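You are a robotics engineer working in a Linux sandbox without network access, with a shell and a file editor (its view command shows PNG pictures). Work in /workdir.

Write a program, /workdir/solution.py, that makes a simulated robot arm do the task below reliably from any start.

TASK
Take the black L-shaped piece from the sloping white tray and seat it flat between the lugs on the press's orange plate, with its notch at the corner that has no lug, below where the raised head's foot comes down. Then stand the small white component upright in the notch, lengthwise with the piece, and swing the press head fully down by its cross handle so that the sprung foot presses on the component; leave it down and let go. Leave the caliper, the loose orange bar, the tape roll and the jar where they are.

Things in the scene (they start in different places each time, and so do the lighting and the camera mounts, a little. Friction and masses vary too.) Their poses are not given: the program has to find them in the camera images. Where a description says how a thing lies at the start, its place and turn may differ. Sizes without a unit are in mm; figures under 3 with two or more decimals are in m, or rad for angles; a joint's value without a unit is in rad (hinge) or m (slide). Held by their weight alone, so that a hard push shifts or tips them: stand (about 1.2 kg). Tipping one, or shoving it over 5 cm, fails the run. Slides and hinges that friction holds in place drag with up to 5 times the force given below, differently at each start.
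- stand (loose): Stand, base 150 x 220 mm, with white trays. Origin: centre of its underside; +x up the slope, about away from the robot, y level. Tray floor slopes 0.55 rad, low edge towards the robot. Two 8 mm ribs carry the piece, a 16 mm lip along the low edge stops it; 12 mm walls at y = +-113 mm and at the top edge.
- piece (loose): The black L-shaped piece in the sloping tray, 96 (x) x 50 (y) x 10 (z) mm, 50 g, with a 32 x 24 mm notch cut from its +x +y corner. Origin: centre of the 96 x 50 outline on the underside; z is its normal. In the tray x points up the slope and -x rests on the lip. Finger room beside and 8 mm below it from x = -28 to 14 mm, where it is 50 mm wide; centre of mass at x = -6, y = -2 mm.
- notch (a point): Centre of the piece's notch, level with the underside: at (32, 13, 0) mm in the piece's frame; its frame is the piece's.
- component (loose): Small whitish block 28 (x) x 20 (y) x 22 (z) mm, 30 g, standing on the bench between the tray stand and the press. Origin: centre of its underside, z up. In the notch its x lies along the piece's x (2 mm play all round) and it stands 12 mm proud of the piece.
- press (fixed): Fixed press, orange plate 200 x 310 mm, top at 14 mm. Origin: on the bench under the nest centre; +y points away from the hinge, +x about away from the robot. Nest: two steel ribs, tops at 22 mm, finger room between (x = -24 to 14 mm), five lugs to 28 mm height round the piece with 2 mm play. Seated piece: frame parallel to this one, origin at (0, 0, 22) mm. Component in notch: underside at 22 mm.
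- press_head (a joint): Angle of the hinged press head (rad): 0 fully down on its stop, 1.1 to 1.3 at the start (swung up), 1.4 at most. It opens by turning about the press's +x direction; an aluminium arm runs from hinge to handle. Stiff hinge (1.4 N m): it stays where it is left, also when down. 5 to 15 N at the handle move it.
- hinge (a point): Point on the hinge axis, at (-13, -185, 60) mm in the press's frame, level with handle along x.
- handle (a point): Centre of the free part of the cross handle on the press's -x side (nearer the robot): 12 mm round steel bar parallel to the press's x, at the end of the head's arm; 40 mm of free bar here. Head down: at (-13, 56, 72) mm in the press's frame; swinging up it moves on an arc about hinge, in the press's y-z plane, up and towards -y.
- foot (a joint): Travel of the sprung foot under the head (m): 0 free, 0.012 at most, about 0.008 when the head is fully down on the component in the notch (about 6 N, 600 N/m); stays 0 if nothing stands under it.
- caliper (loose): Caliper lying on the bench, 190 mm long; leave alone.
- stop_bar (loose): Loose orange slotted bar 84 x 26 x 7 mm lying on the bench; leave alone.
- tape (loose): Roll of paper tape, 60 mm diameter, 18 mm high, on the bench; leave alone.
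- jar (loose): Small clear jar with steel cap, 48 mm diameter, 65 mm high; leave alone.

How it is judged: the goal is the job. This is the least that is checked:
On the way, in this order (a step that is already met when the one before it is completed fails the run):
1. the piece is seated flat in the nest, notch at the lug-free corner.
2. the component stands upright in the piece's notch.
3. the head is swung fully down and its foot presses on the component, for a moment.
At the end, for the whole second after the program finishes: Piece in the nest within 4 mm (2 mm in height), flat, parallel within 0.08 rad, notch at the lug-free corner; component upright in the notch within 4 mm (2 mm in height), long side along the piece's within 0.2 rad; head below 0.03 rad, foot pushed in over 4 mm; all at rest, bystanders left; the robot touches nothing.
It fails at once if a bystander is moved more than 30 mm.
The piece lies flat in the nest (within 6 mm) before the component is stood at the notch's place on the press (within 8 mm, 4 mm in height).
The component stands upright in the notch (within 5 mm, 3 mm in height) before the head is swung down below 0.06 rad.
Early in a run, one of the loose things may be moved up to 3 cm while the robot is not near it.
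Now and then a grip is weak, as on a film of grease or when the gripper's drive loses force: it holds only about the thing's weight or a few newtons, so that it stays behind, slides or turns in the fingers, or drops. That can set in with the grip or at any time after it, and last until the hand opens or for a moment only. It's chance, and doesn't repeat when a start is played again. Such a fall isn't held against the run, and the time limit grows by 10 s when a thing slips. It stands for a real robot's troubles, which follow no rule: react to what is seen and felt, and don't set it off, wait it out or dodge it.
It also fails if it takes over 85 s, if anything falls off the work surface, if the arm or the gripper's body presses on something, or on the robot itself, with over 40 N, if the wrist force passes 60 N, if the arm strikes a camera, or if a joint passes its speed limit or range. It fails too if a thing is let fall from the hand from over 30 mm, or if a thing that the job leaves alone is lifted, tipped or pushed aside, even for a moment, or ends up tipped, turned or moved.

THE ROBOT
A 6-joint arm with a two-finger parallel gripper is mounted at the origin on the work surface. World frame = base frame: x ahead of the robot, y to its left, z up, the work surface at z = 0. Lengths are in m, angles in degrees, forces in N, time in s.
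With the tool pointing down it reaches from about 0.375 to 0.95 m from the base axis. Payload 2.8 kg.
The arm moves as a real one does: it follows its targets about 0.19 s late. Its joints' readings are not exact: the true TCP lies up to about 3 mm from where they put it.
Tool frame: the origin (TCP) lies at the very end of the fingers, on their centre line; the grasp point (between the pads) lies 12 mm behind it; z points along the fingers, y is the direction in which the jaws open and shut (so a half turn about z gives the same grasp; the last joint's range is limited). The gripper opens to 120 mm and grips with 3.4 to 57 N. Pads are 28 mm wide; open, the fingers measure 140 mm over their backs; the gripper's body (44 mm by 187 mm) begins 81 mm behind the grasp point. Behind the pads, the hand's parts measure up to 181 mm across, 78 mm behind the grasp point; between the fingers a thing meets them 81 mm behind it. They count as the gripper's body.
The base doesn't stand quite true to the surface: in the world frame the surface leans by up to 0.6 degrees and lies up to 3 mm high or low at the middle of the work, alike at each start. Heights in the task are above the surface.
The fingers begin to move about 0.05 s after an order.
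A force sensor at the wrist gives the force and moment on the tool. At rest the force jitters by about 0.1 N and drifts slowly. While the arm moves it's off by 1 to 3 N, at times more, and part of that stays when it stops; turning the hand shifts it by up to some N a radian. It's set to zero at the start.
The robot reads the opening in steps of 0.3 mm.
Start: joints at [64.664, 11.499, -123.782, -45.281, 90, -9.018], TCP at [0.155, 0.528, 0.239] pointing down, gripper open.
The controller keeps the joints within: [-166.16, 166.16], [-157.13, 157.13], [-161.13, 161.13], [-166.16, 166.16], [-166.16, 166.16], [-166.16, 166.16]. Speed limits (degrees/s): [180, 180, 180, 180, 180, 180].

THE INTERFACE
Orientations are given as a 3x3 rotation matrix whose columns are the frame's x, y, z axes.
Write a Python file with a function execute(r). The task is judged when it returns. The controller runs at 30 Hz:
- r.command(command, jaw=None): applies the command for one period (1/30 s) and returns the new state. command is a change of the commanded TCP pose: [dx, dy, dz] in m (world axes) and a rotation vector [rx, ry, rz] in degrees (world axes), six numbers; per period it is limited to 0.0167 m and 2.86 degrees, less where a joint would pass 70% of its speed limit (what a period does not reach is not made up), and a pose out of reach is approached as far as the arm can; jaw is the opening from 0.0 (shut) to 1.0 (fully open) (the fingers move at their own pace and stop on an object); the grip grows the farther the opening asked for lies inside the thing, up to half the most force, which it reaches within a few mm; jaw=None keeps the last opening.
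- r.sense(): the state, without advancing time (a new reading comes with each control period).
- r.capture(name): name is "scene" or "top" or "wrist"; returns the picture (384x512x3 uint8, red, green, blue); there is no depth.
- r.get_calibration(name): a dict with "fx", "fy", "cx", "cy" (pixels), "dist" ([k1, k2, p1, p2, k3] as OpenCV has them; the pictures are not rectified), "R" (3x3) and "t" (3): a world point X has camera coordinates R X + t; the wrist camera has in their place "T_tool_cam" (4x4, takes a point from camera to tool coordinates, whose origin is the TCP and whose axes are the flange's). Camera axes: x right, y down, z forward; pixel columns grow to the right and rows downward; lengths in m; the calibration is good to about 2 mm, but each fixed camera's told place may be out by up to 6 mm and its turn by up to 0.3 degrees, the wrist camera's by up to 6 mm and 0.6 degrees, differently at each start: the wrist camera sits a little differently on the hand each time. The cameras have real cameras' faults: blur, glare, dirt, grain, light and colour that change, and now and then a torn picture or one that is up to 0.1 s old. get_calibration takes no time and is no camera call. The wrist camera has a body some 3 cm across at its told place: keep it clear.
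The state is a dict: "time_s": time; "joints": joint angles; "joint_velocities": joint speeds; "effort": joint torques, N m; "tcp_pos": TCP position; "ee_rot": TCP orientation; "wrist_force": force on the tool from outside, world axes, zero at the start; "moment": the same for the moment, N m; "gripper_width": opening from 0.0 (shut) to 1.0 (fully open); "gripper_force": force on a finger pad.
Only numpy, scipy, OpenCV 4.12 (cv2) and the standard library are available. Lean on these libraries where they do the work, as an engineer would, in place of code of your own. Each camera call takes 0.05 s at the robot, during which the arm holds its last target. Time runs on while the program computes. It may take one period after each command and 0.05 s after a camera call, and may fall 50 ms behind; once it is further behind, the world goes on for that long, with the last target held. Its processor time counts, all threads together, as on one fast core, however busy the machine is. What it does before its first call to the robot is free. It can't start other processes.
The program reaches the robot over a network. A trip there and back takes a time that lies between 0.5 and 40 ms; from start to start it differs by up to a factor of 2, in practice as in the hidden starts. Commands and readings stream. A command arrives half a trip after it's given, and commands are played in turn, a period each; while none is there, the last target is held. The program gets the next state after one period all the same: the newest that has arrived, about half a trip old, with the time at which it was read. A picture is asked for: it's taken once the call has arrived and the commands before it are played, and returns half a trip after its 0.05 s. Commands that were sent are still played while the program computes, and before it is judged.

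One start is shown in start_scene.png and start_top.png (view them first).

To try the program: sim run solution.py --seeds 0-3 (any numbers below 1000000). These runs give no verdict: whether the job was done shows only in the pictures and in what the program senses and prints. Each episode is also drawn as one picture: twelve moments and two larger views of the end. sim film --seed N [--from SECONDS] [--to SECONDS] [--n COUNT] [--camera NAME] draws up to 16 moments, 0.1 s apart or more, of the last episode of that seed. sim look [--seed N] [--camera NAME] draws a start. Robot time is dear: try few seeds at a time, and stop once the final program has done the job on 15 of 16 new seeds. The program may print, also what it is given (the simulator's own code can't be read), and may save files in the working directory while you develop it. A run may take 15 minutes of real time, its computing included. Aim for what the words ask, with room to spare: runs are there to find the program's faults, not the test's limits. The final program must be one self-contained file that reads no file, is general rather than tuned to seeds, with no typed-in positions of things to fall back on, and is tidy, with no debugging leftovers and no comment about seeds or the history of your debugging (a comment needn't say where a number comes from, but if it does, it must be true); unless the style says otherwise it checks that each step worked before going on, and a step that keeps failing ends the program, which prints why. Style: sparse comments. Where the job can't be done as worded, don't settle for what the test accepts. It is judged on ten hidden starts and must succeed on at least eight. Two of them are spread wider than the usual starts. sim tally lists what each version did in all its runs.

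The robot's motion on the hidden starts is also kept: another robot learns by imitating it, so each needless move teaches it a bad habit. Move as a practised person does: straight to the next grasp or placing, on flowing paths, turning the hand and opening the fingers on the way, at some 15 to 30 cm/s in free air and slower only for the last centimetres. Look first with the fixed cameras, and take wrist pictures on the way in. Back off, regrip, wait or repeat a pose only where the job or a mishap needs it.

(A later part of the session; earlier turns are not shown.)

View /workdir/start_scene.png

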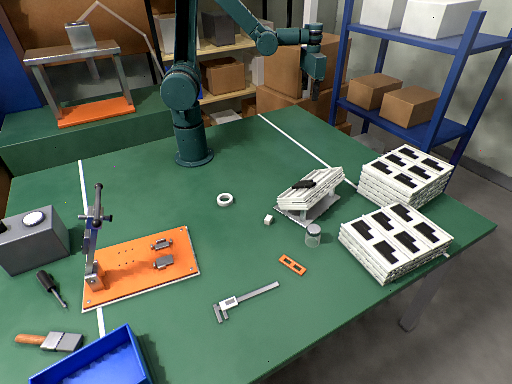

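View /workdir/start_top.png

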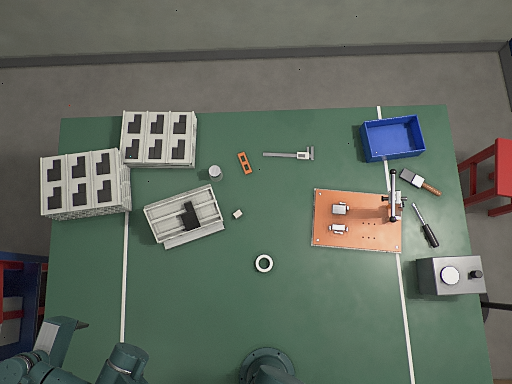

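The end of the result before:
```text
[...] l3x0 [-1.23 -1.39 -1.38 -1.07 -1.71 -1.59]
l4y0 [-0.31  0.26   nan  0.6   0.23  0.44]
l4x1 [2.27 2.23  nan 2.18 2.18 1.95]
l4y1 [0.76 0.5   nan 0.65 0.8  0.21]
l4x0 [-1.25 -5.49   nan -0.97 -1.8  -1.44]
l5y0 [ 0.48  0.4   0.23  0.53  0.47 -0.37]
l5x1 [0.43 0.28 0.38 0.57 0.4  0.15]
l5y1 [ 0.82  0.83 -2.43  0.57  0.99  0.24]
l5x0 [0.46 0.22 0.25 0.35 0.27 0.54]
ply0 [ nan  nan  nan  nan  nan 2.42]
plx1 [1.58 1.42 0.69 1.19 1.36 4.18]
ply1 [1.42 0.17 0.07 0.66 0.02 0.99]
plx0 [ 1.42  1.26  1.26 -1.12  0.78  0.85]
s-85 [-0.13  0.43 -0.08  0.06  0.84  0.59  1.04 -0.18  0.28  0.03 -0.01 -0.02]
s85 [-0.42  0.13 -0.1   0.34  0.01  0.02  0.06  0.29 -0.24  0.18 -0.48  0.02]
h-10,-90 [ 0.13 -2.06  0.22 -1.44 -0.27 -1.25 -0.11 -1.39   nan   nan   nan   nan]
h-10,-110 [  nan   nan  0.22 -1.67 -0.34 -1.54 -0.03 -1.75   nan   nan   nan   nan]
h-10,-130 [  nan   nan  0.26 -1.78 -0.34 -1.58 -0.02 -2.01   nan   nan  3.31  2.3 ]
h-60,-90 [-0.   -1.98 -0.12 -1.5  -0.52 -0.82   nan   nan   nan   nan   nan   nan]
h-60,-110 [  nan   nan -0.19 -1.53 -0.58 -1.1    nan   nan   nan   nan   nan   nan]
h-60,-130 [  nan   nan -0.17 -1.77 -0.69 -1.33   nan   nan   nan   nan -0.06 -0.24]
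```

```bash
cd /workdir; sed -i "s/(50,56,-23,-1)/(50,56,-21,1)/; s/(30,44,-33,-27)/(31,45,-33,-27)/; s/(-48,-34,/(-46,-32,/g; s/(-90,-110,-130)/(-92,-112,-132)/" t.py; cat >> t.py <<'E'
E_=np.vstack([shape(0)]+list(R.values()))
obs=[]
for k in (4,6,7,8,9,10):
    v=V(k);T,q=fit([v],frame(.571,-.095,0,-.006),lambda _:E_,[.005,.005,.005,.005,.005,.02],(6,4,2,2))
    px,nm,ct,seen=v.find_edges(T,E_,2);u=seen&(ct>15); obs.append((v,v.camera@inv(mount),E_[u,:3],px[u],nm[u],v.K.copy()))
for fs in (1e-6,.01):
  def res(x):
    T=frame(.571,-.095,0,-.006)@twist(x[:6]);r=[]
    for v,tool,P,px,nm,K in obs:
        v.camera=shifted(tool,0);v.camera[:3,:3]=twist(np.r_[0,0,0,x[14:16],0])[:3,:3]@tool[:3,:3];v.camera=v.camera@mount@twist(x[6:12]);v.K=K.copy();v.K[[0,1],[0,1]]*=1+x[13]
        r.append(((v.project(T,P)-px)*nm).sum(1)+x[12])
    return np.r_[np.concatenate(r),x[13]/fs,x[6:9]/.003,x[9:12]/.005,x[14:]/.003]
  o=least_squares(res,np.zeros(16),loss='soft_l1',f_scale=.5,x_scale='jac');x=o.x
  print(x[:3]*1e3,x[3:6]/DEG,'mount',x[6:9]*1e3,x[9:12]/DEG,x[12],x[13]*100,x[14:]/DEG,np.median(abs(o.fun)))
  print(' tip seen shift',(apply(mount@twist(x[6:12])@inv(mount),[0,0,0]))*1e3)
E
python3 t.py
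```

```text
c200 [573.29 -94.68  -0.77] -0.6336242651874576 0.9302325581395349
n150 [571.97 -95.19  -1.46] -0.5364561938374028 0.9476744186046512
n80 [571.68 -94.89  -1.05] -0.3583921071296851 0.8197674418604651
n45 [571.17 -94.76  -1.52] -0.5052830442786921 1.0
n60y [573.07 -96.64  -0.96] -0.47968005408473224 0.9883720930232558
h [571.27 -96.52  -0.48] -0.33196708201772607 0.9418604651162791
rib1y0 [ 0.38  0.11 -0.06  0.16  0.3   0.44]
rib1x1 [-0.37 -0.13 -0.36  0.14  0.    0.58]
rib1y1 [0.4  0.35 0.21 0.39 0.24 0.2 ]
rib1x0 [0.45 0.31 0.17 0.32 0.09 0.55]
rib2y0 [ 0.62  0.64  0.36  0.53  0.58 -0.55]
rib2x1 [0.3  0.39 0.14 0.35 0.02 0.68]
rib2y1 [-0.16  0.46 -4.24  0.46  0.35  0.31]
rib2x0 [0.08 0.44 0.34 0.54 0.15 0.33]
l1y0 [0.43 0.2  0.11 0.27 0.61 0.39]
l1x1 [0.38 0.36 0.21 0.16 0.23 0.6 ]
l1y1 [ 0.13  0.08 -0.06  0.04  0.3   0.61]
l1x0 [-0.72 -0.24  0.17 -0.08  0.22  0.49]
l2y0 [0.42 0.38 0.24 0.46 0.41 0.37]
l2x1 [-0.    0.6  -0.14  0.35  0.24  0.35]
l2y1 [ 0.29  0.14 -0.16  0.03  0.29 -0.4 ]
l2x0 [0.22 0.03 0.33 0.26 0.17 0.31]
l3y0 [0.95 0.73 0.6  0.9  0.56 0.37]
l3x1 [0.37 0.5  0.31 0.37 0.55 0.3 ]
l3y1 [0.82 0.61 0.77 0.5  0.72 0.01]
l3x0 [0.52 0.48 0.44 0.67 0.3  0.35]
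l4y0 [-0.45  0.11   nan  0.61  0.24  0.4 ]
l4x1 [ 0.43  0.2    nan  0.4   0.05 -0.12]
l4y1 [0.75 0.52  nan 0.59 0.53 0.22]
l4x0 [ 0.6  -5.44   nan  0.98  0.31  0.63]
l5y0 [ 0.45  0.46  0.34  0.5   0.46 -0.35]
l5x1 [0.45 0.37 0.41 0.6  0.42 0.22]
l5y1 [ 0.81  0.66 -2.71  0.53  0.99  0.16]
l5x0 [0.41 0.22 0.17 0.31 0.25 0.34]
ply0 [ nan  nan  nan  nan  nan 2.13]
plx1 [1.41 1.57 0.66 1.19 1.37 4.17]
ply1 [ 1.46  0.25 -0.05  0.65  0.02  0.95]
plx0 [ 1.41  0.89  1.13 -1.33  0.8   0.7 ]
s-85 [-0.26  0.28 -0.08 -0.05  0.84  0.39  1.11 -0.34  0.3   0.03  0.11 -0.19]
s85 [-0.61  0.31 -0.2   0.43 -0.17  0.02 -0.03  0.37 -0.24  0.22 -0.62  0.01]
h-10,-92 [ 0.36 -0.12  0.37  0.61 -0.09  0.86  0.04  0.65   nan   nan   nan   nan]
h-10,-112 [  nan   nan  0.42  0.37 -0.15  0.49  0.13  0.32   nan   nan   nan   nan]
h-10,-132 [  nan   nan  0.52  0.15 -0.14  0.53  0.17  0.08   nan   nan -9.53  6.76]
h-60,-92 [ 0.32 -0.03  0.07  0.45 -0.33  1.08   nan   nan   nan   nan   nan   nan]
h-60,-112 [  nan   nan  0.04  0.44 -0.35  0.87   nan   nan   nan   nan   nan   nan]
h-60,-132 [  nan   nan  0.04  0.18 -0.47  0.58   nan   nan   nan   nan  0.09  1.83]
[ 1.69  0.46 -1.93] [ 0.21 -0.04 -0.6 ] mount [-0.48 -1.12 -0.16] [0.14 0.2  0.56] 0.17493478730587744 -1.9896091896416434e-07 [0.48 0.26] 0.3140665782403402
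 tip seen shift [ 1.57 -0.14  0.3 ]
[ 1.64  0.42 -0.23] [ 0.2   0.05 -0.59] mount [-0.16 -0.69 -0.09] [0.16 0.11 0.53] 0.1790482732477196 -0.7067547313195901 [0.43 0.31] 0.29510169410643194
 tip seen shift [ 1.19 -0.07  0.28]
```

```bash
cd /workdir; cat > t2.py <<'E'
exec(open('t.py').read().split("B={")[0])
L=np.array([(-48,-25),(48,-25),(48,1),(16,1),(16,25),(-48,25)])*MM
T0=frame(.553,.228,.097,27.5*DEG,.55)@frame(z=-.01)
ims=[]
def rectv(v,T,hx,hy,res):
    X,Y=np.meshgrid(np.arange(hx,-hx,-res),np.arange(hy,-hy,-res),indexing='ij')
    im=v.sample(v.project(T,np.stack([X,Y,0*X],-1)))[0][:,:,::-1].astype('u1').copy()
    for j in range(0,im.shape[0],50): im[j,::3]=(0,0,255)
    for j in range(0,im.shape[1],50): im[::3,j]=(0,0,255)
    return im
for k in (1,2,3):
    v=V(k);T,q=fit([v],T0,lambda e:silhouette(L,.01,e,-GREY,4*MM),[.01,.01,.01,.005,.005,.05],(14,6,3,2));print(T[:3,3]*1e3,yaw_of(T)/DEG,q,offset(T0,T)*1e3)
    ims.append(rectv(v,T@frame(z=.004),.1,.16,.0004)[:500,:800])
v=V(10);P=frame(.5715,-.0955,-.001,-.008)
for th in (1.15,):
    H=P@frame(.032,-.185,.06,roll=th)@frame(0,.241,.012,roll=-th)
    ims.append(rectv(v,H,.1,.16,.0004)[:500,:800])
cv2.imwrite('a.png',np.vstack([np.hstack(ims[:2]),np.hstack(ims[2:])]))
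for u in [(261.0,38.3),(260.4,228.6),(248,135.5)]:
    n=cv2.undistortPoints(np.array([[u]]),v.K,v.dist)[0,0];d=v.camera[:3,:3]@np.r_[n,1];o=apply(inv(P),v.camera[:3,3]);d=P[:3,:3].T@d
    for z in np.arange(.2,.31,.0001):
        p=o+d*(z-o[2])/d[2]
        if np.hypot(p[1]+.185,p[2]-.06)>(.2413 if u[0]>250 else .1995): print(p*1e3,np.arctan2(p[2]-.06,p[1]+.185));break
v=V(5);T,q=fit([v],frame(.621,.072,0,2.1),lambda e:loop(raised(box(-14,14,-10,10),.022),WHITE,2*MM),[.01,.01,.004,.003,.003,.2],(10,5,3,2));print(T[:3,3],yaw_of(T),q)
E
python3 t2.py
```

View /workdir/a.png

```text
[563.13 219.62  87.81] 27.592682882920315 1.0 [ -0.44 -12.11  -0.51  -0.01  -0.6    1.38]
[561.98 219.5   89.13] 27.566161334097526 0.9166666666666666 [ -0.67 -11.69   1.18  -0.18  -1.06   0.98]
[561.51 219.71  88.89] 27.224708531267147 0.7222222222222222 [ -1.06 -11.28   1.14  -0.22  -1.71  -4.09]
[102.36 -92.4  282.9 ] 1.177041273831668
[-40.07 -92.91 283.1 ] 1.1793204600723666
[ 31.13 -81.66 230.7 ] 1.0264027143873802
[0.62 0.07 0.  ] 2.374436758121373 0.2708333333333333
```

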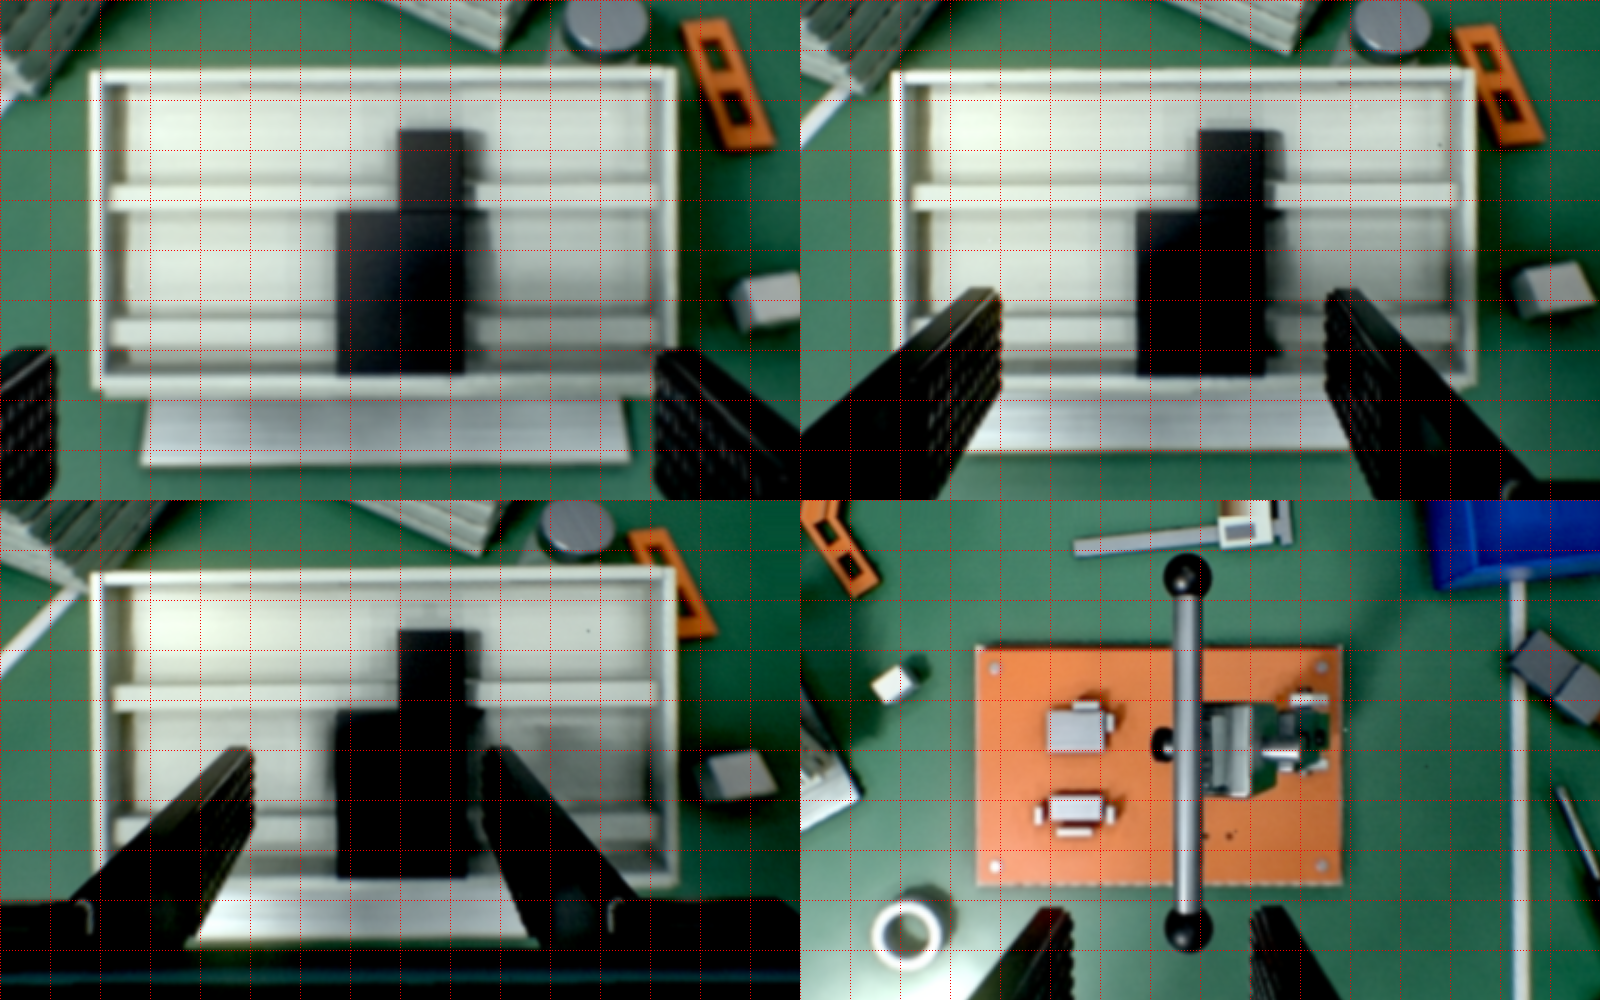

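```bash
cd /workdir; cat > p1b.py <<'E'

PIECE = np.array([(-48, -25), (48, -25), (48, 1), (16, 1), (16, 25), (-48, 25)]) * MM
PIECE_HEIGHT = 10 * MM
PIECE_GRIP_X = -6 * MM
NOTCH = frame(32 * MM, 13 * MM)
SEAT = frame(z=22 * MM)

TRAY_SLOPE = 0.55
TRAY_LEVEL = 90 * MM                    # height of the origin of a piece resting on the lip
TRAY = box(-54, 72.5, -117, 117)        # rim, about the origin of a piece in the tray's middle

BLOCK = box(-14, 14, -10, 10)
BLOCK_HEIGHT = 22 * MM
# Leaning the hand back keeps its body clear of the raised head's foot.
BLOCK_PITCH = 12 * DEG

PLATE = box(-100.7, 100.7, -225.5, 85.2)
PLATE_HEIGHT = 14 * MM
RIBS = [box(14, 48, -24, 24), box(-44, -24, -22, 22)]
LUGS = [box(50, 56, -21, 1), box(31, 45, -33, -27), box(-46, -32, -33, -27),
        box(-46, -32, 27, 33), box(-56, -50, -15, 15)]
PLATE_EDGES = loop(raised(PLATE, PLATE_HEIGHT), ORANGE, 12 * MM)
RIB_EDGES = np.vstack([loop(raised(rib, 22 * MM), STEEL, 5 * MM) for rib in RIBS])
PRESS_EDGES = np.vstack(
    [RIB_EDGES, PLATE_EDGES[::2]]
    + [loop(raised(lug, 28 * MM), STEEL, 4 * MM) for lug in LUGS]
    + [ring(np.array([x, 70, 16]) * MM, 5 * MM, STEEL, 12) for x in (-85, 85)]
    + [ring(np.array([x, y, 14]) * MM, 2.7 * MM, -RED)
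       for x in (-10, -60) for y in (-91.6, -111.6, -131.6)])

HINGE = frame(-13 * MM, -185 * MM, 60 * MM)
HANDLE_RADIUS = np.hypot(241, 12) * MM
HANDLE_DOWN = np.arctan2(12, 241)       # elevation of the handle about the hinge, head down
KNOBS = np.array([(-26.5, 0, 0), (115.5, 0, 0)]) * MM
KNOB_RADIUS = 9.7 * MM

FULL_OPENING = 120 * MM


def piece_edges(eye):
    return silhouette(PIECE, PIECE_HEIGHT, eye, -GREY, 4 * MM)


def tray_edges(eye):
    return loop(raised(TRAY, 4 * MM), WHITE, 10 * MM)


def block_edges(eye):
    return loop(raised(BLOCK, BLOCK_HEIGHT), WHITE, 2 * MM)


def handle_edges(eye):
    """Outlines of the handle's two black knobs."""
    rings = []
    for knob in KNOBS:
        z = (eye - knob) / norm(eye - knob)
        y = np.cross(z, [1, 0, 0])
        y /= norm(y)
        edges = ring(knob, KNOB_RADIUS, -GREY, 24, np.array([np.cross(y, z), y, z]))
        inward = (edges[:, 0] - knob[0]) * -np.sign(knob[0])
        rings.append(edges[inward < 0.6 * KNOB_RADIUS])
    return np.vstack(rings)


def finger_edges(eye):
    """Outline of the fully open fingers as the wrist camera sees it, in the tool frame."""
    edges = []
    for a, b in [((14.1, 69.3, -55), (14.1, 67.7, -2)), ((13.4, 68, 0), (13.4, 62, 0)),
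                 ((13, 60.1, -1), (-12, 60.1, -1)), ((-13.5, 60.4, -3), (-13.5, 60.4, -27))]:
        a, b = np.array(a) * MM, np.array(b) * MM
        edges += [line(b, a, -GREEN, 2 * MM), line(a * [1, -1, 1], b * [1, -1, 1], -GREEN, 2 * MM)]
    return np.vstack(edges)


BODY_EDGE = line(np.array([21.7, -22, -100]) * MM, np.array([21.7, 22, -100]) * MM, -GREEN, 2 * MM)


def cuboid(x0, x1, y0, y1, z0, z1):
    return np.vstack([raised(box(x0, x1, y0, y1), z * MM) for z in (z0, z1)])

E
cat > p2b.py <<'E'

def grid(half_x, half_y, step):
    x, y = (np.arange(-round(h / step), round(h / step) + 1) * step for h in (half_x, half_y))
    return np.stack(np.meshgrid(x, y, [0.0], indexing="ij"), -1)[:, :, 0]


def rectify(view, plane, half_x, half_y, step, colour):
    """One colour response of the picture, resampled on the x-y plane of a pose."""
    rgb, clear = view.sample(view.project(plane, grid(half_x, half_y, step)))
    image = rgb @ colour.astype(np.float32)
    if clear.any():
        image[~clear] = np.median(image[clear])
    return image


def correlate(image, step, layers, yaws, margin):
    """Best correlation of a drawing with the image at each pixel, and the yaw that gives it."""
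    scores = []
    for yaw in yaws:
        turned = [(apply(frame(yaw=yaw), raised(outline, 0))[:, :2], v) for outline, v in layers]
        half = np.ceil((np.abs(turned[0][0]).max(0) + margin) / step).astype(int)
        drawing = np.zeros(4 * (2 * half + 1), np.float32)
        for outline, value in turned:
            corners = (outline / step + half + 0.5) * 4 - 0.5
            cv2.fillPoly(drawing, [np.round(corners[:, ::-1]).astype(np.int32)], value)
        drawing = cv2.resize(drawing, None, fx=0.25, fy=0.25, interpolation=cv2.INTER_AREA)
        padded = cv2.copyMakeBorder(image, *np.repeat(half, 2), cv2.BORDER_REPLICATE)
        # The floor under the deviation stops faint patterns from matching.
        size = drawing.shape[::-1]
        variance = cv2.blur(image * image, size) - cv2.blur(image, size) ** 2
        match = cv2.matchTemplate(padded, drawing - drawing.mean(), cv2.TM_CCORR)
        scores.append(match / (drawing.size * drawing.std() * np.sqrt(np.abs(variance) + 100)))
    return np.max(scores, 0), np.asarray(yaws)[np.argmax(scores, 0)]


def peaks(score, yaw, plane, step, count):
    """Poses of the strongest separate maxima of a correlation."""
    top = np.argwhere(score == cv2.dilate(score, np.ones((9, 9), np.uint8)))
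    top = top[np.argsort(-score[tuple(top.T)])[:count]]
    middle = (np.array(score.shape) - 1) / 2
    return [plane @ frame(*(p - middle) * step, yaw=yaw[tuple(p)]) for p in top]


def search(view, guess, outline, height, colour, span, yaws, step, count=1):
    """Likely poses of a flat-topped thing near a guess."""
    plane = guess @ frame(z=height)
    half = span + np.abs(outline).max() + 10 * MM
    image = rectify(view, plane, half, half, step, colour)
    score, yaw = correlate(image, step, [(outline, 1)], yaws, 8 * MM)
    score[norm(grid(half, half, step), axis=-1) > span] = -1
    return peaks(score, yaw, guess, step, count)


def best(fits):
    return max(fits, key=lambda found: found[1])


def calibrate_wrist(picture, calibration):
    """Pose of the wrist camera on the hand, from the outline of the open fingers."""
    told = np.array(calibration["T_tool_cam"])
    view = View(picture, calibration, np.eye(4))
    hand = inv(told)
    shifts = grid(9 * MM, 9 * MM, MM).reshape(-1, 3)
    start = hand @ frame(*shifts[contrast_at(view, hand, finger_edges(None), shifts).argmax()])
    spread = [3 * MM] * 3 + [0.3 * DEG] * 3
    hand, _ = fit([view], start, finger_edges, spread, (8, 4, 2))
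    whole = np.vstack([finger_edges(None), BODY_EDGE])
    hand, quality = fit([view], hand, lambda eye: whole, spread, (6, 3, 2))
    return inv(hand), quality


def find_press(top, scene):
    bench, step = frame(0.6, 0, PLATE_HEIGHT), 6 * MM
    image = np.clip(rectify(top, bench, 0.42, 0.75, step, ORANGE), -10, 30) * 4
    score, yaw = correlate(image, step, [(PLATE, 1)], np.arange(-60, 61, 5) * DEG, 15 * MM)
    press = peaks(score, yaw, bench, step, 1)[0] @ frame(z=-PLATE_HEIGHT)
    spread = [10 * MM, 10 * MM, 1e-6, 1e-6, 1e-6, 0.05]
    edges = np.vstack([PLATE_EDGES, RIB_EDGES])
    press, _ = fit([top], press, lambda eye: PLATE_EDGES, spread, (5, 3))
    press, quality = fit([top], press, lambda eye: edges, spread, (2,))
    other, other_quality = fit([scene], press, lambda eye: edges, spread, (6, 3, 2))
    if other_quality > 0.4:
        press = press @ twist(offset(press, other) / 2)
    return press, quality


def find_tray(view, piece):
    """Pose of the tray's middle, level with a piece that rests on its lip."""
    shifts = grid(0, 70 * MM, 2 * MM).reshape(-1, 3)
    support = contrast_at(view, piece, tray_edges(None), shifts)
    return piece @ frame(*shifts[support.argmax()]), support.max()


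def find_piece(top):
    """The one L in a tray of its own; those in the stacks have close neighbours."""
    plane, step = frame(0.6, 0, TRAY_LEVEL + 8 * MM), 4 * MM
    image = rectify(top, plane, 0.35, 0.62, step, -GREY)
    seen = PIECE * [np.cos(TRAY_SLOPE), 1]
    layers = [(box(-50, 55, -70, 70), 0), (seen, 1)]
    score, yaw = correlate(image, step, layers, np.arange(-50, 71, 10) * DEG, 0)
    found = []
    for T in peaks(score, yaw, plane, step, 4):
        start = T @ frame(pitch=TRAY_SLOPE) @ frame(z=-PIECE_HEIGHT)
        piece, quality = fit_on_slope([top], start, piece_edges, 1e-6, (3, 2))
        tray, _ = find_tray(top, piece)
        tray, tray_quality = fit_on_slope([top], tray, tray_edges, 1e-6, (5, 2))
        piece[:3, :3] = tray[:3, :3]
        found.append((piece, quality * tray_quality, tray))
    return best(found)


def fit_on_slope(views, start, shape, height_spread, reaches):
    """Fit a thing that has the tray's slope: it may shift, and turn about the vertical."""
    slope = frame(pitch=TRAY_SLOPE)

    def sloped(eye):
        edges = shape(apply(inv(slope), eye))
        return np.c_[apply(slope, edges[:, :3]), apply(slope, edges[:, 3:6]), edges[:, 6:]]

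    spread = [6 * MM, 6 * MM, height_spread, 1e-6, 1e-6, 0.1]
    level, quality = fit(views, frame(*start[:3, 3], yaw_of(start)), sloped, spread, reaches)
    return level @ slope, quality


def find_block(top, scene, tray, press):
    """The small white block on the bench between the tray and the press."""
    middle = (tray[:3, 3] + press[:3, 3]) / 2
    plane, step = frame(*middle[:2], BLOCK_HEIGHT), 3 * MM
    points = apply(plane, grid(0.25, 0.25, step))
    yaws = np.arange(-90, 90, 15) * DEG
    score, yaw = correlate(rectify(top, plane, 0.25, 0.25, step, WHITE), step,
                           [(BLOCK, 1)], yaws, 18 * MM)
    side = rectify(scene, shifted(plane, -8 * MM * UP), 0.25, 0.25, step, WHITE)
    side, _ = correlate(side, step, [(box(-17, 17, -14, 14), 1)], [0.0], 20 * MM)
    score += 0.4 * cv2.dilate(side, np.ones((9, 9), np.uint8))
    for T, outline in ((frame(*tray[:3, 3], yaw_of(tray)), TRAY), (press, PLATE)):
        local = apply(inv(T), points)[..., :2]
        score[np.all((local > outline[0] - 10 * MM) & (local < outline[2] + 10 * MM), -1)] = -1
    start = peaks(score, yaw, plane, step, 1)[0] @ frame(z=-BLOCK_HEIGHT)
    block, _ = fit([top], start, block_edges, [3 * MM, 3 * MM, 1e-6, 1e-6, 1e-6, 0.2], (2, 2))
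    return block, score.max()


def handle_at(press, elevation):
    """Pose of the handle's free part, parallel to the press."""
    y, z = HANDLE_RADIUS * np.cos(elevation), HANDLE_RADIUS * np.sin(elevation)
    return press @ HINGE @ frame(0, y, z)


def elevation_of(press, point):
    _, y, z = apply(inv(press @ HINGE), point)
    return np.arctan2(z, y)


def find_handle(views, press, low, high, slack):
    """Elevation of the handle at which the knobs show best."""
    elevations = np.arange(low, high, 0.012)
    shifts = grid(slack, slack, slack / 2).reshape(-1, 3)
    support = np.zeros(len(elevations))
    for view in views:
        for i, elevation in enumerate(elevations):
            T = handle_at(press, elevation)
            support[i] += contrast_at(view, T, handle_edges(view.eye(T))[::2], shifts).max()
    return elevations[support.argmax()]

E
cat p1.py p1b.py p2.py p2b.py > core.py
cat > tc.py <<'E'
from core import *
import pickle,time,sys,glob
np.set_printoptions(precision=1,suppress=True,linewidth=200)
def fixed(img,c):
    T=np.eye(4);T[:3,:3]=c['R'];T[:3,3]=c['t'];return View(img,c,inv(T))
def draw(im,v,T,e,s,o,col=(0,0,255)):
    for u in v.project(T,e[:,:3]): cv2.circle(im,tuple(((u-o+.5)*s).astype(int).tolist()),1,col,-1)
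ims=[]
for f in sys.argv[1:]:
    d=pickle.load(open(f'd/s{f}.pkl','rb'));t=[time.process_time()];tk=lambda:t.append(time.process_time())
    m,q0=calibrate_wrist(d['wrist'][0],d['cwrist']);tk()
    top=fixed(cv2.addWeighted(d['top'][0],.5,d['top'][1],.5,0),d['ctop']);sc=fixed(d['scene'][0],d['cscene'])
    P,q1=find_press(top,sc);tk();pc,q2,tr=find_piece(top);tk();b,q3=find_block(top,sc,tr,P);tk()
    el=find_handle([top,sc],P,1.05,1.45,4*MM);tk()
    o=offset(np.array(d['cwrist']['T_tool_cam']),m)
    print(f,o[:3]*1e3,o[3:]/DEG,'%.2f %.2f %.2f %.2f'%(q0,q1,q2,q3),*[np.r_[T[:2,3]*1e3,yaw_of(T)/DEG].round() for T in (P,pc,b)],'%.2f'%(el-.05),(np.diff(t)*1e3).round())
    im=cv2.resize(d['top'][0][130:300,90:410,::-1],None,fx=2,fy=2,interpolation=cv2.INTER_CUBIC);o=np.array([90,130])
    H=handle_at(P,el)
    for T,e in((P,PLATE_EDGES),(P,RIB_EDGES[::2]),(pc,piece_edges(top.eye(pc))[::2]),(tr,tray_edges(0)),(b,block_edges(0)[::4]),(H,handle_edges(top.eye(H))[::4])): draw(im,top,T,e,2,o)
    ims.append(im)
while len(ims)%3: ims.append(ims[0]*0)
cv2.imwrite('a.png',np.vstack([np.hstack(ims[j:j+3]) for j in range(0,len(ims),3)]))
E
python3 tc.py $(seq 0 11)
```

View /workdir/a.png

```text
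0 [ 9.5 -0.6 -3.3] [ 0.1 -0.   0. ] 0.23 0.05 0.87 1.11 [ 746. -750.   -0.] [466. 336.   6.] [649. -15. -21.] 1.00 [22. 48. 66. 22. 34.]
1 [-8.6  1.5 -2.1] [-0.1  0.1  0.1] 0.16 0.95 0.82 1.01 [571. -88.  -0.] [557. 230.  27.] [615.  80. -56.] 1.14 [22. 51. 69. 22. 32.]
2 [ 6.8 -4.5  4.5] [-0.3 -0.3 -0.1] 0.43 0.11 0.70 0.96 [ 762. -744.    1.] [528. 261.   8.] [626.   6.  51.] 1.08 [20. 45. 78. 24. 38.]
3 [-5.5 -9.  -0.1] [-0.6 -0.  -0.3] 0.34 0.00 0.65 0.83 [ 768. -750.    0.] [504. 312.  19.] [ 750. -165.   -9.] 1.00 [20. 36. 75. 22. 38.]
4 [ 9.5 -0.1 -2.6] [-0.4 -0.1  0.2] 0.44 0.05 0.80 0.81 [ 754. -750.   -0.] [470. 223.   7.] [ 780. -231.    4.] 1.00 [20. 36. 68. 20. 32.]
5 [3.5 2.9 1.1] [-0.3 -0.2  0. ] 0.45 0.05 0.62 0.85 [ 740. -750.   -1.] [594. 232.  12.] [ 718. -158.   -5.] 1.00 [21. 36. 66. 21. 32.]
6 [ 7.7 -1.9  0.3] [-0.1 -0.1  0. ] 0.31 0.10 0.78 0.78 [ 754. -747.   -1.] [389. 378.  15.] [ 714. -196.    6.] 1.00 [22. 57. 74. 20. 34.]
7 [ 6.4 -1.6  4. ] [ 0.  -0.1  0.3] 0.45 0.06 0.62 1.17 [ 750. -754.    0.] [470. 278.  11.] [649. -74. -12.] 1.00 [23. 39. 64. 16. 28.]
8 [-5.6 -5.8 -2.3] [0.1 0.1 0.1] 0.35 0.04 1.00 1.06 [ 762. -750.   -0.] [457. 304.  24.] [470.   9. -42.] 1.00 [21. 36. 63. 19. 30.]
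9 [ 4.8 -1.   8.1] [-0.3 -0.1  0.2] 0.39 0.14 0.61 0.96 [ 773. -750.    0.] [523. 217.  23.] [ 652. -530.  -44.] 1.00 [23. 40. 69. 21. 32.]
10 [-8.1 -4.6 -3.2] [0.1 0.  0.2] 0.37 0.00 0.82 1.11 [ 774. -750.    0.] [453. 236.   9.] [466. -16. -48.] 1.00 [22. 34. 70. 21. 33.]
11 [ 7.4 -6.7 -2. ] [-0.3 -0.2 -0.3] 0.38 0.07 0.89 0.92 [ 485. -750.    0.] [342. 316.   6.] [609.  -2. -78.] 1.00 [20. 38. 71. 21. 33.]
/workdir/core.py:235: RuntimeWarning: invalid value encountered in divide
  return uv, t[:, ::-1] * [-1, 1] / norm(t, axis=1, keepdims=True)
```

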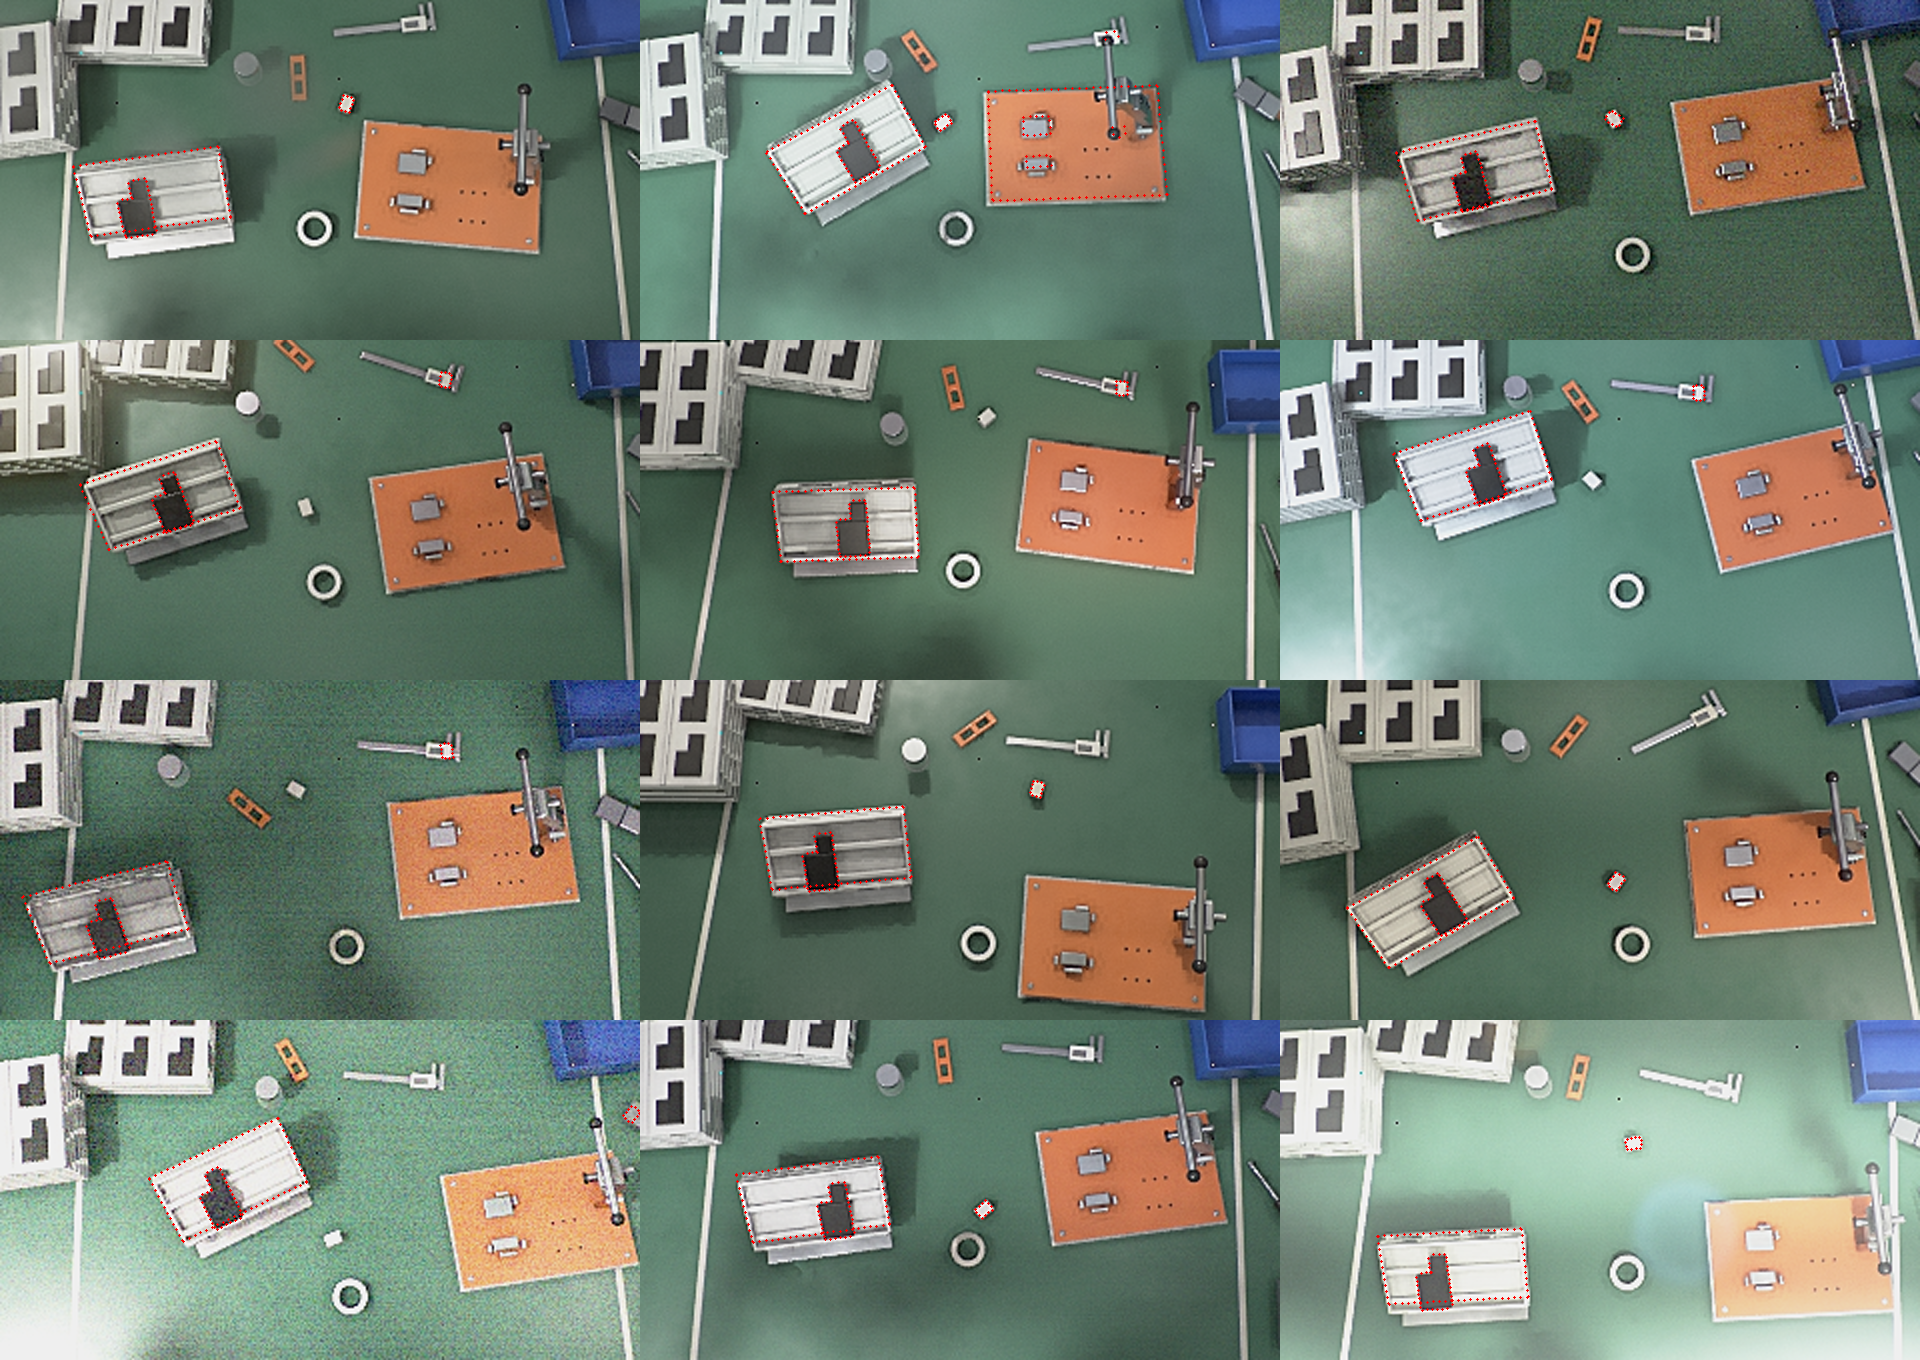

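```bash
cd /workdir; python3 - <<'E'
s=open('p1b.py').read()
s=s.replace("line(b, a, -GREEN, 2 * MM), line(a * [1, -1, 1], b * [1, -1, 1], -GREEN","line(a, b, -GREEN, 2 * MM), line(b * [1, -1, 1], a * [1, -1, 1], -GREEN")
s=s.replace("np.array([21.7, -22, -100]) * MM, np.array([21.7, 22, -100])","np.array([21.7, 22, -100]) * MM, np.array([21.7, -22, -100])")
open('p1b.py','w').write(s)
s=open('p2b.py').read()
s=s.replace("""        padded = cv2.copyMakeBorder(image, *np.repeat(half, 2), cv2.BORDER_REPLICATE)
""","""        padded = cv2.copyMakeBorder(image, *np.repeat(half, 2), cv2.BORDER_REFLECT_101)
""")
s=s.replace("bench, step = frame(0.6, 0, PLATE_HEIGHT)","bench, step = frame(0.6, 0, PLATE_HEIGHT)").replace("0.42, 0.75, step, ORANGE), -10, 30) * 4","0.42, 0.62, step, ORANGE), -10, 30) * 4")
s=s.replace("    return block, score.max()","    if DBG: print([ (T[:2,3].round(3),round(float(score[tuple(np.round((T[:2,3]-plane[:2,3])/step+83).astype(int))]),2)) for T in peaks(score, yaw, plane, step, 3)].__repr__().replace('array',''))\n    return block, score.max()")
open('p2b.py','w').write(s)
E
(cat p1.py p1b.py p2.py p2b.py; echo DBG=1) > core.py; sed -i 's/precision=1/precision=2/' tc.py; python3 tc.py $(seq 0 11)
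```

View /workdir/a.png

```text
[(([ 0.65, -0.01]), 1.13), (([0.74, 0.07]), 0.77), (([0.42, 0.2 ]), 0.71)]
0 [-4.27 -2.54  2.79] [0.07 0.38 0.36] 0.97 0.93 0.87 1.13 [ 501. -123.   -6.] [466. 336.   6.] [649. -15. -21.] 1.30 [25. 46. 60. 20. 31.]
[(([0.62, 0.08]), 1.01), (([0.81, 0.32]), 0.96), (([0.74, 0.2 ]), 0.72)]
1 [ 2.13 -1.41  2.32] [0.18 0.14 0.28] 1.00 0.95 0.82 1.01 [571. -88.  -0.] [557. 230.  27.] [615.  80. -56.] 1.14 [18. 41. 62. 18. 31.]
[(([0.63, 0.01]), 1.24), (([0.79, 0.04]), 0.79), (([ 0.79, -0.08]), 0.7)]
2 [-2.42 -3.28  0.1 ] [ 0.03 -0.12 -0.33] 0.91 0.92 0.70 1.24 [ 547. -194.    3.] [528. 261.   8.] [626.   7.  20.] 1.31 [18. 44. 72. 23. 34.]
[(([0.51, 0.09]), 1.18), (([0.7, 0.2]), 0.76), (([0.62, 0.26]), 0.64)]
3 [-2.51  0.61  4.45] [0.12 0.3  0.11] 0.98 0.97 0.65 1.18 [ 480. -131.   10.] [504. 312.  19.] [508.  86.  19.] 1.17 [17. 43. 74. 22. 36.]
[(([0.7 , 0.01]), 1.14), (([0.77, 0.08]), 0.73), (([0.68, 0.19]), 0.69)]
4 [-1.73  2.99 -2.02] [-0.03  0.07  0.39] 0.96 0.91 0.80 1.14 [ 565. -151.   -2.] [470. 223.   7.] [702.  15. -43.] 1.28 [19. 42. 71. 19. 31.]
[(([0.58, 0.05]), 1.16), (([ 0.72, -0.16]), 0.85), (([0.77, 0.17]), 0.73)]
5 [-3.17  5.22  0.69] [-0.02 -0.02 -0.24] 0.95 0.92 0.62 1.16 [ 507. -234.    7.] [594. 232.  12.] [577.  52.  38.] 1.19 [19. 50. 74. 21. 33.]
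[(([0.64, 0.07]), 1.21), (([0.69, 0.31]), 0.69), (([0.36, 0.26]), 0.68)]
6 [-3.6  -0.45  6.17] [0.06 0.11 0.27] 0.98 0.96 0.78 1.21 [ 527. -187.    6.] [389. 378.  15.] [639.  76.  59.] 1.13 [20. 40. 64. 19. 33.]
[(([ 0.65, -0.07]), 1.18), (([0.69, 0.16]), 0.93), (([0.59, 0.17]), 0.58)]
7 [0.13 0.81 3.15] [ 0.29 -0.01  0.31] 1.00 0.94 0.62 1.18 [ 392. -158.    1.] [470. 278.  11.] [649. -74. -12.] 1.30 [18. 45. 75. 22. 35.]
[(([0.47, 0.01]), 1.19), (([ 0.71, -0.06]), 0.77), (([ 0.38, -0.02]), 0.5)]
8 [ 0.33 -1.02  2.83] [-0.05 -0.06 -0.28] 0.99 0.96 1.00 1.19 [ 468. -210.   -1.] [457. 304.  24.] [470.   9. -42.] 1.13 [19. 42. 63. 19. 32.]
[(([0.45, 0.03]), 1.17), (([ 0.75, -0.04]), 0.73), (([0.73, 0.14]), 0.63)]
9 [-3.7  -0.58  3.8 ] [-0.36 -0.12  0.05] 0.98 0.93 0.61 1.17 [ 459. -273.    6.] [523. 217.  23.] [451.  25. -70.] 1.18 [21. 51. 73. 20. 33.]
[(([ 0.47, -0.02]), 1.19), (([0.71, 0.17]), 0.64), (([0.4 , 0.23]), 0.64)]
10 [ 1.55 -1.94 -1.43] [0.01 0.27 0.29] 1.00 0.96 0.82 1.19 [ 525. -210.    9.] [453. 236.   9.] [466. -16. -48.] 1.13 [17. 41. 68. 20. 33.]
[(([ 0.61, -0.  ]), 1.07), (([0.36, 0.02]), 0.47), (([0.3 , 0.17]), 0.47)]
11 [-2.32 -3.42 -1.08] [-0.04 -0.41 -0.1 ] 1.00 0.90 0.89 1.07 [ 419. -238.    6.] [342. 316.   6.] [609.  -2. -76.] 1.25 [16. 43. 64. 19. 32.]
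```

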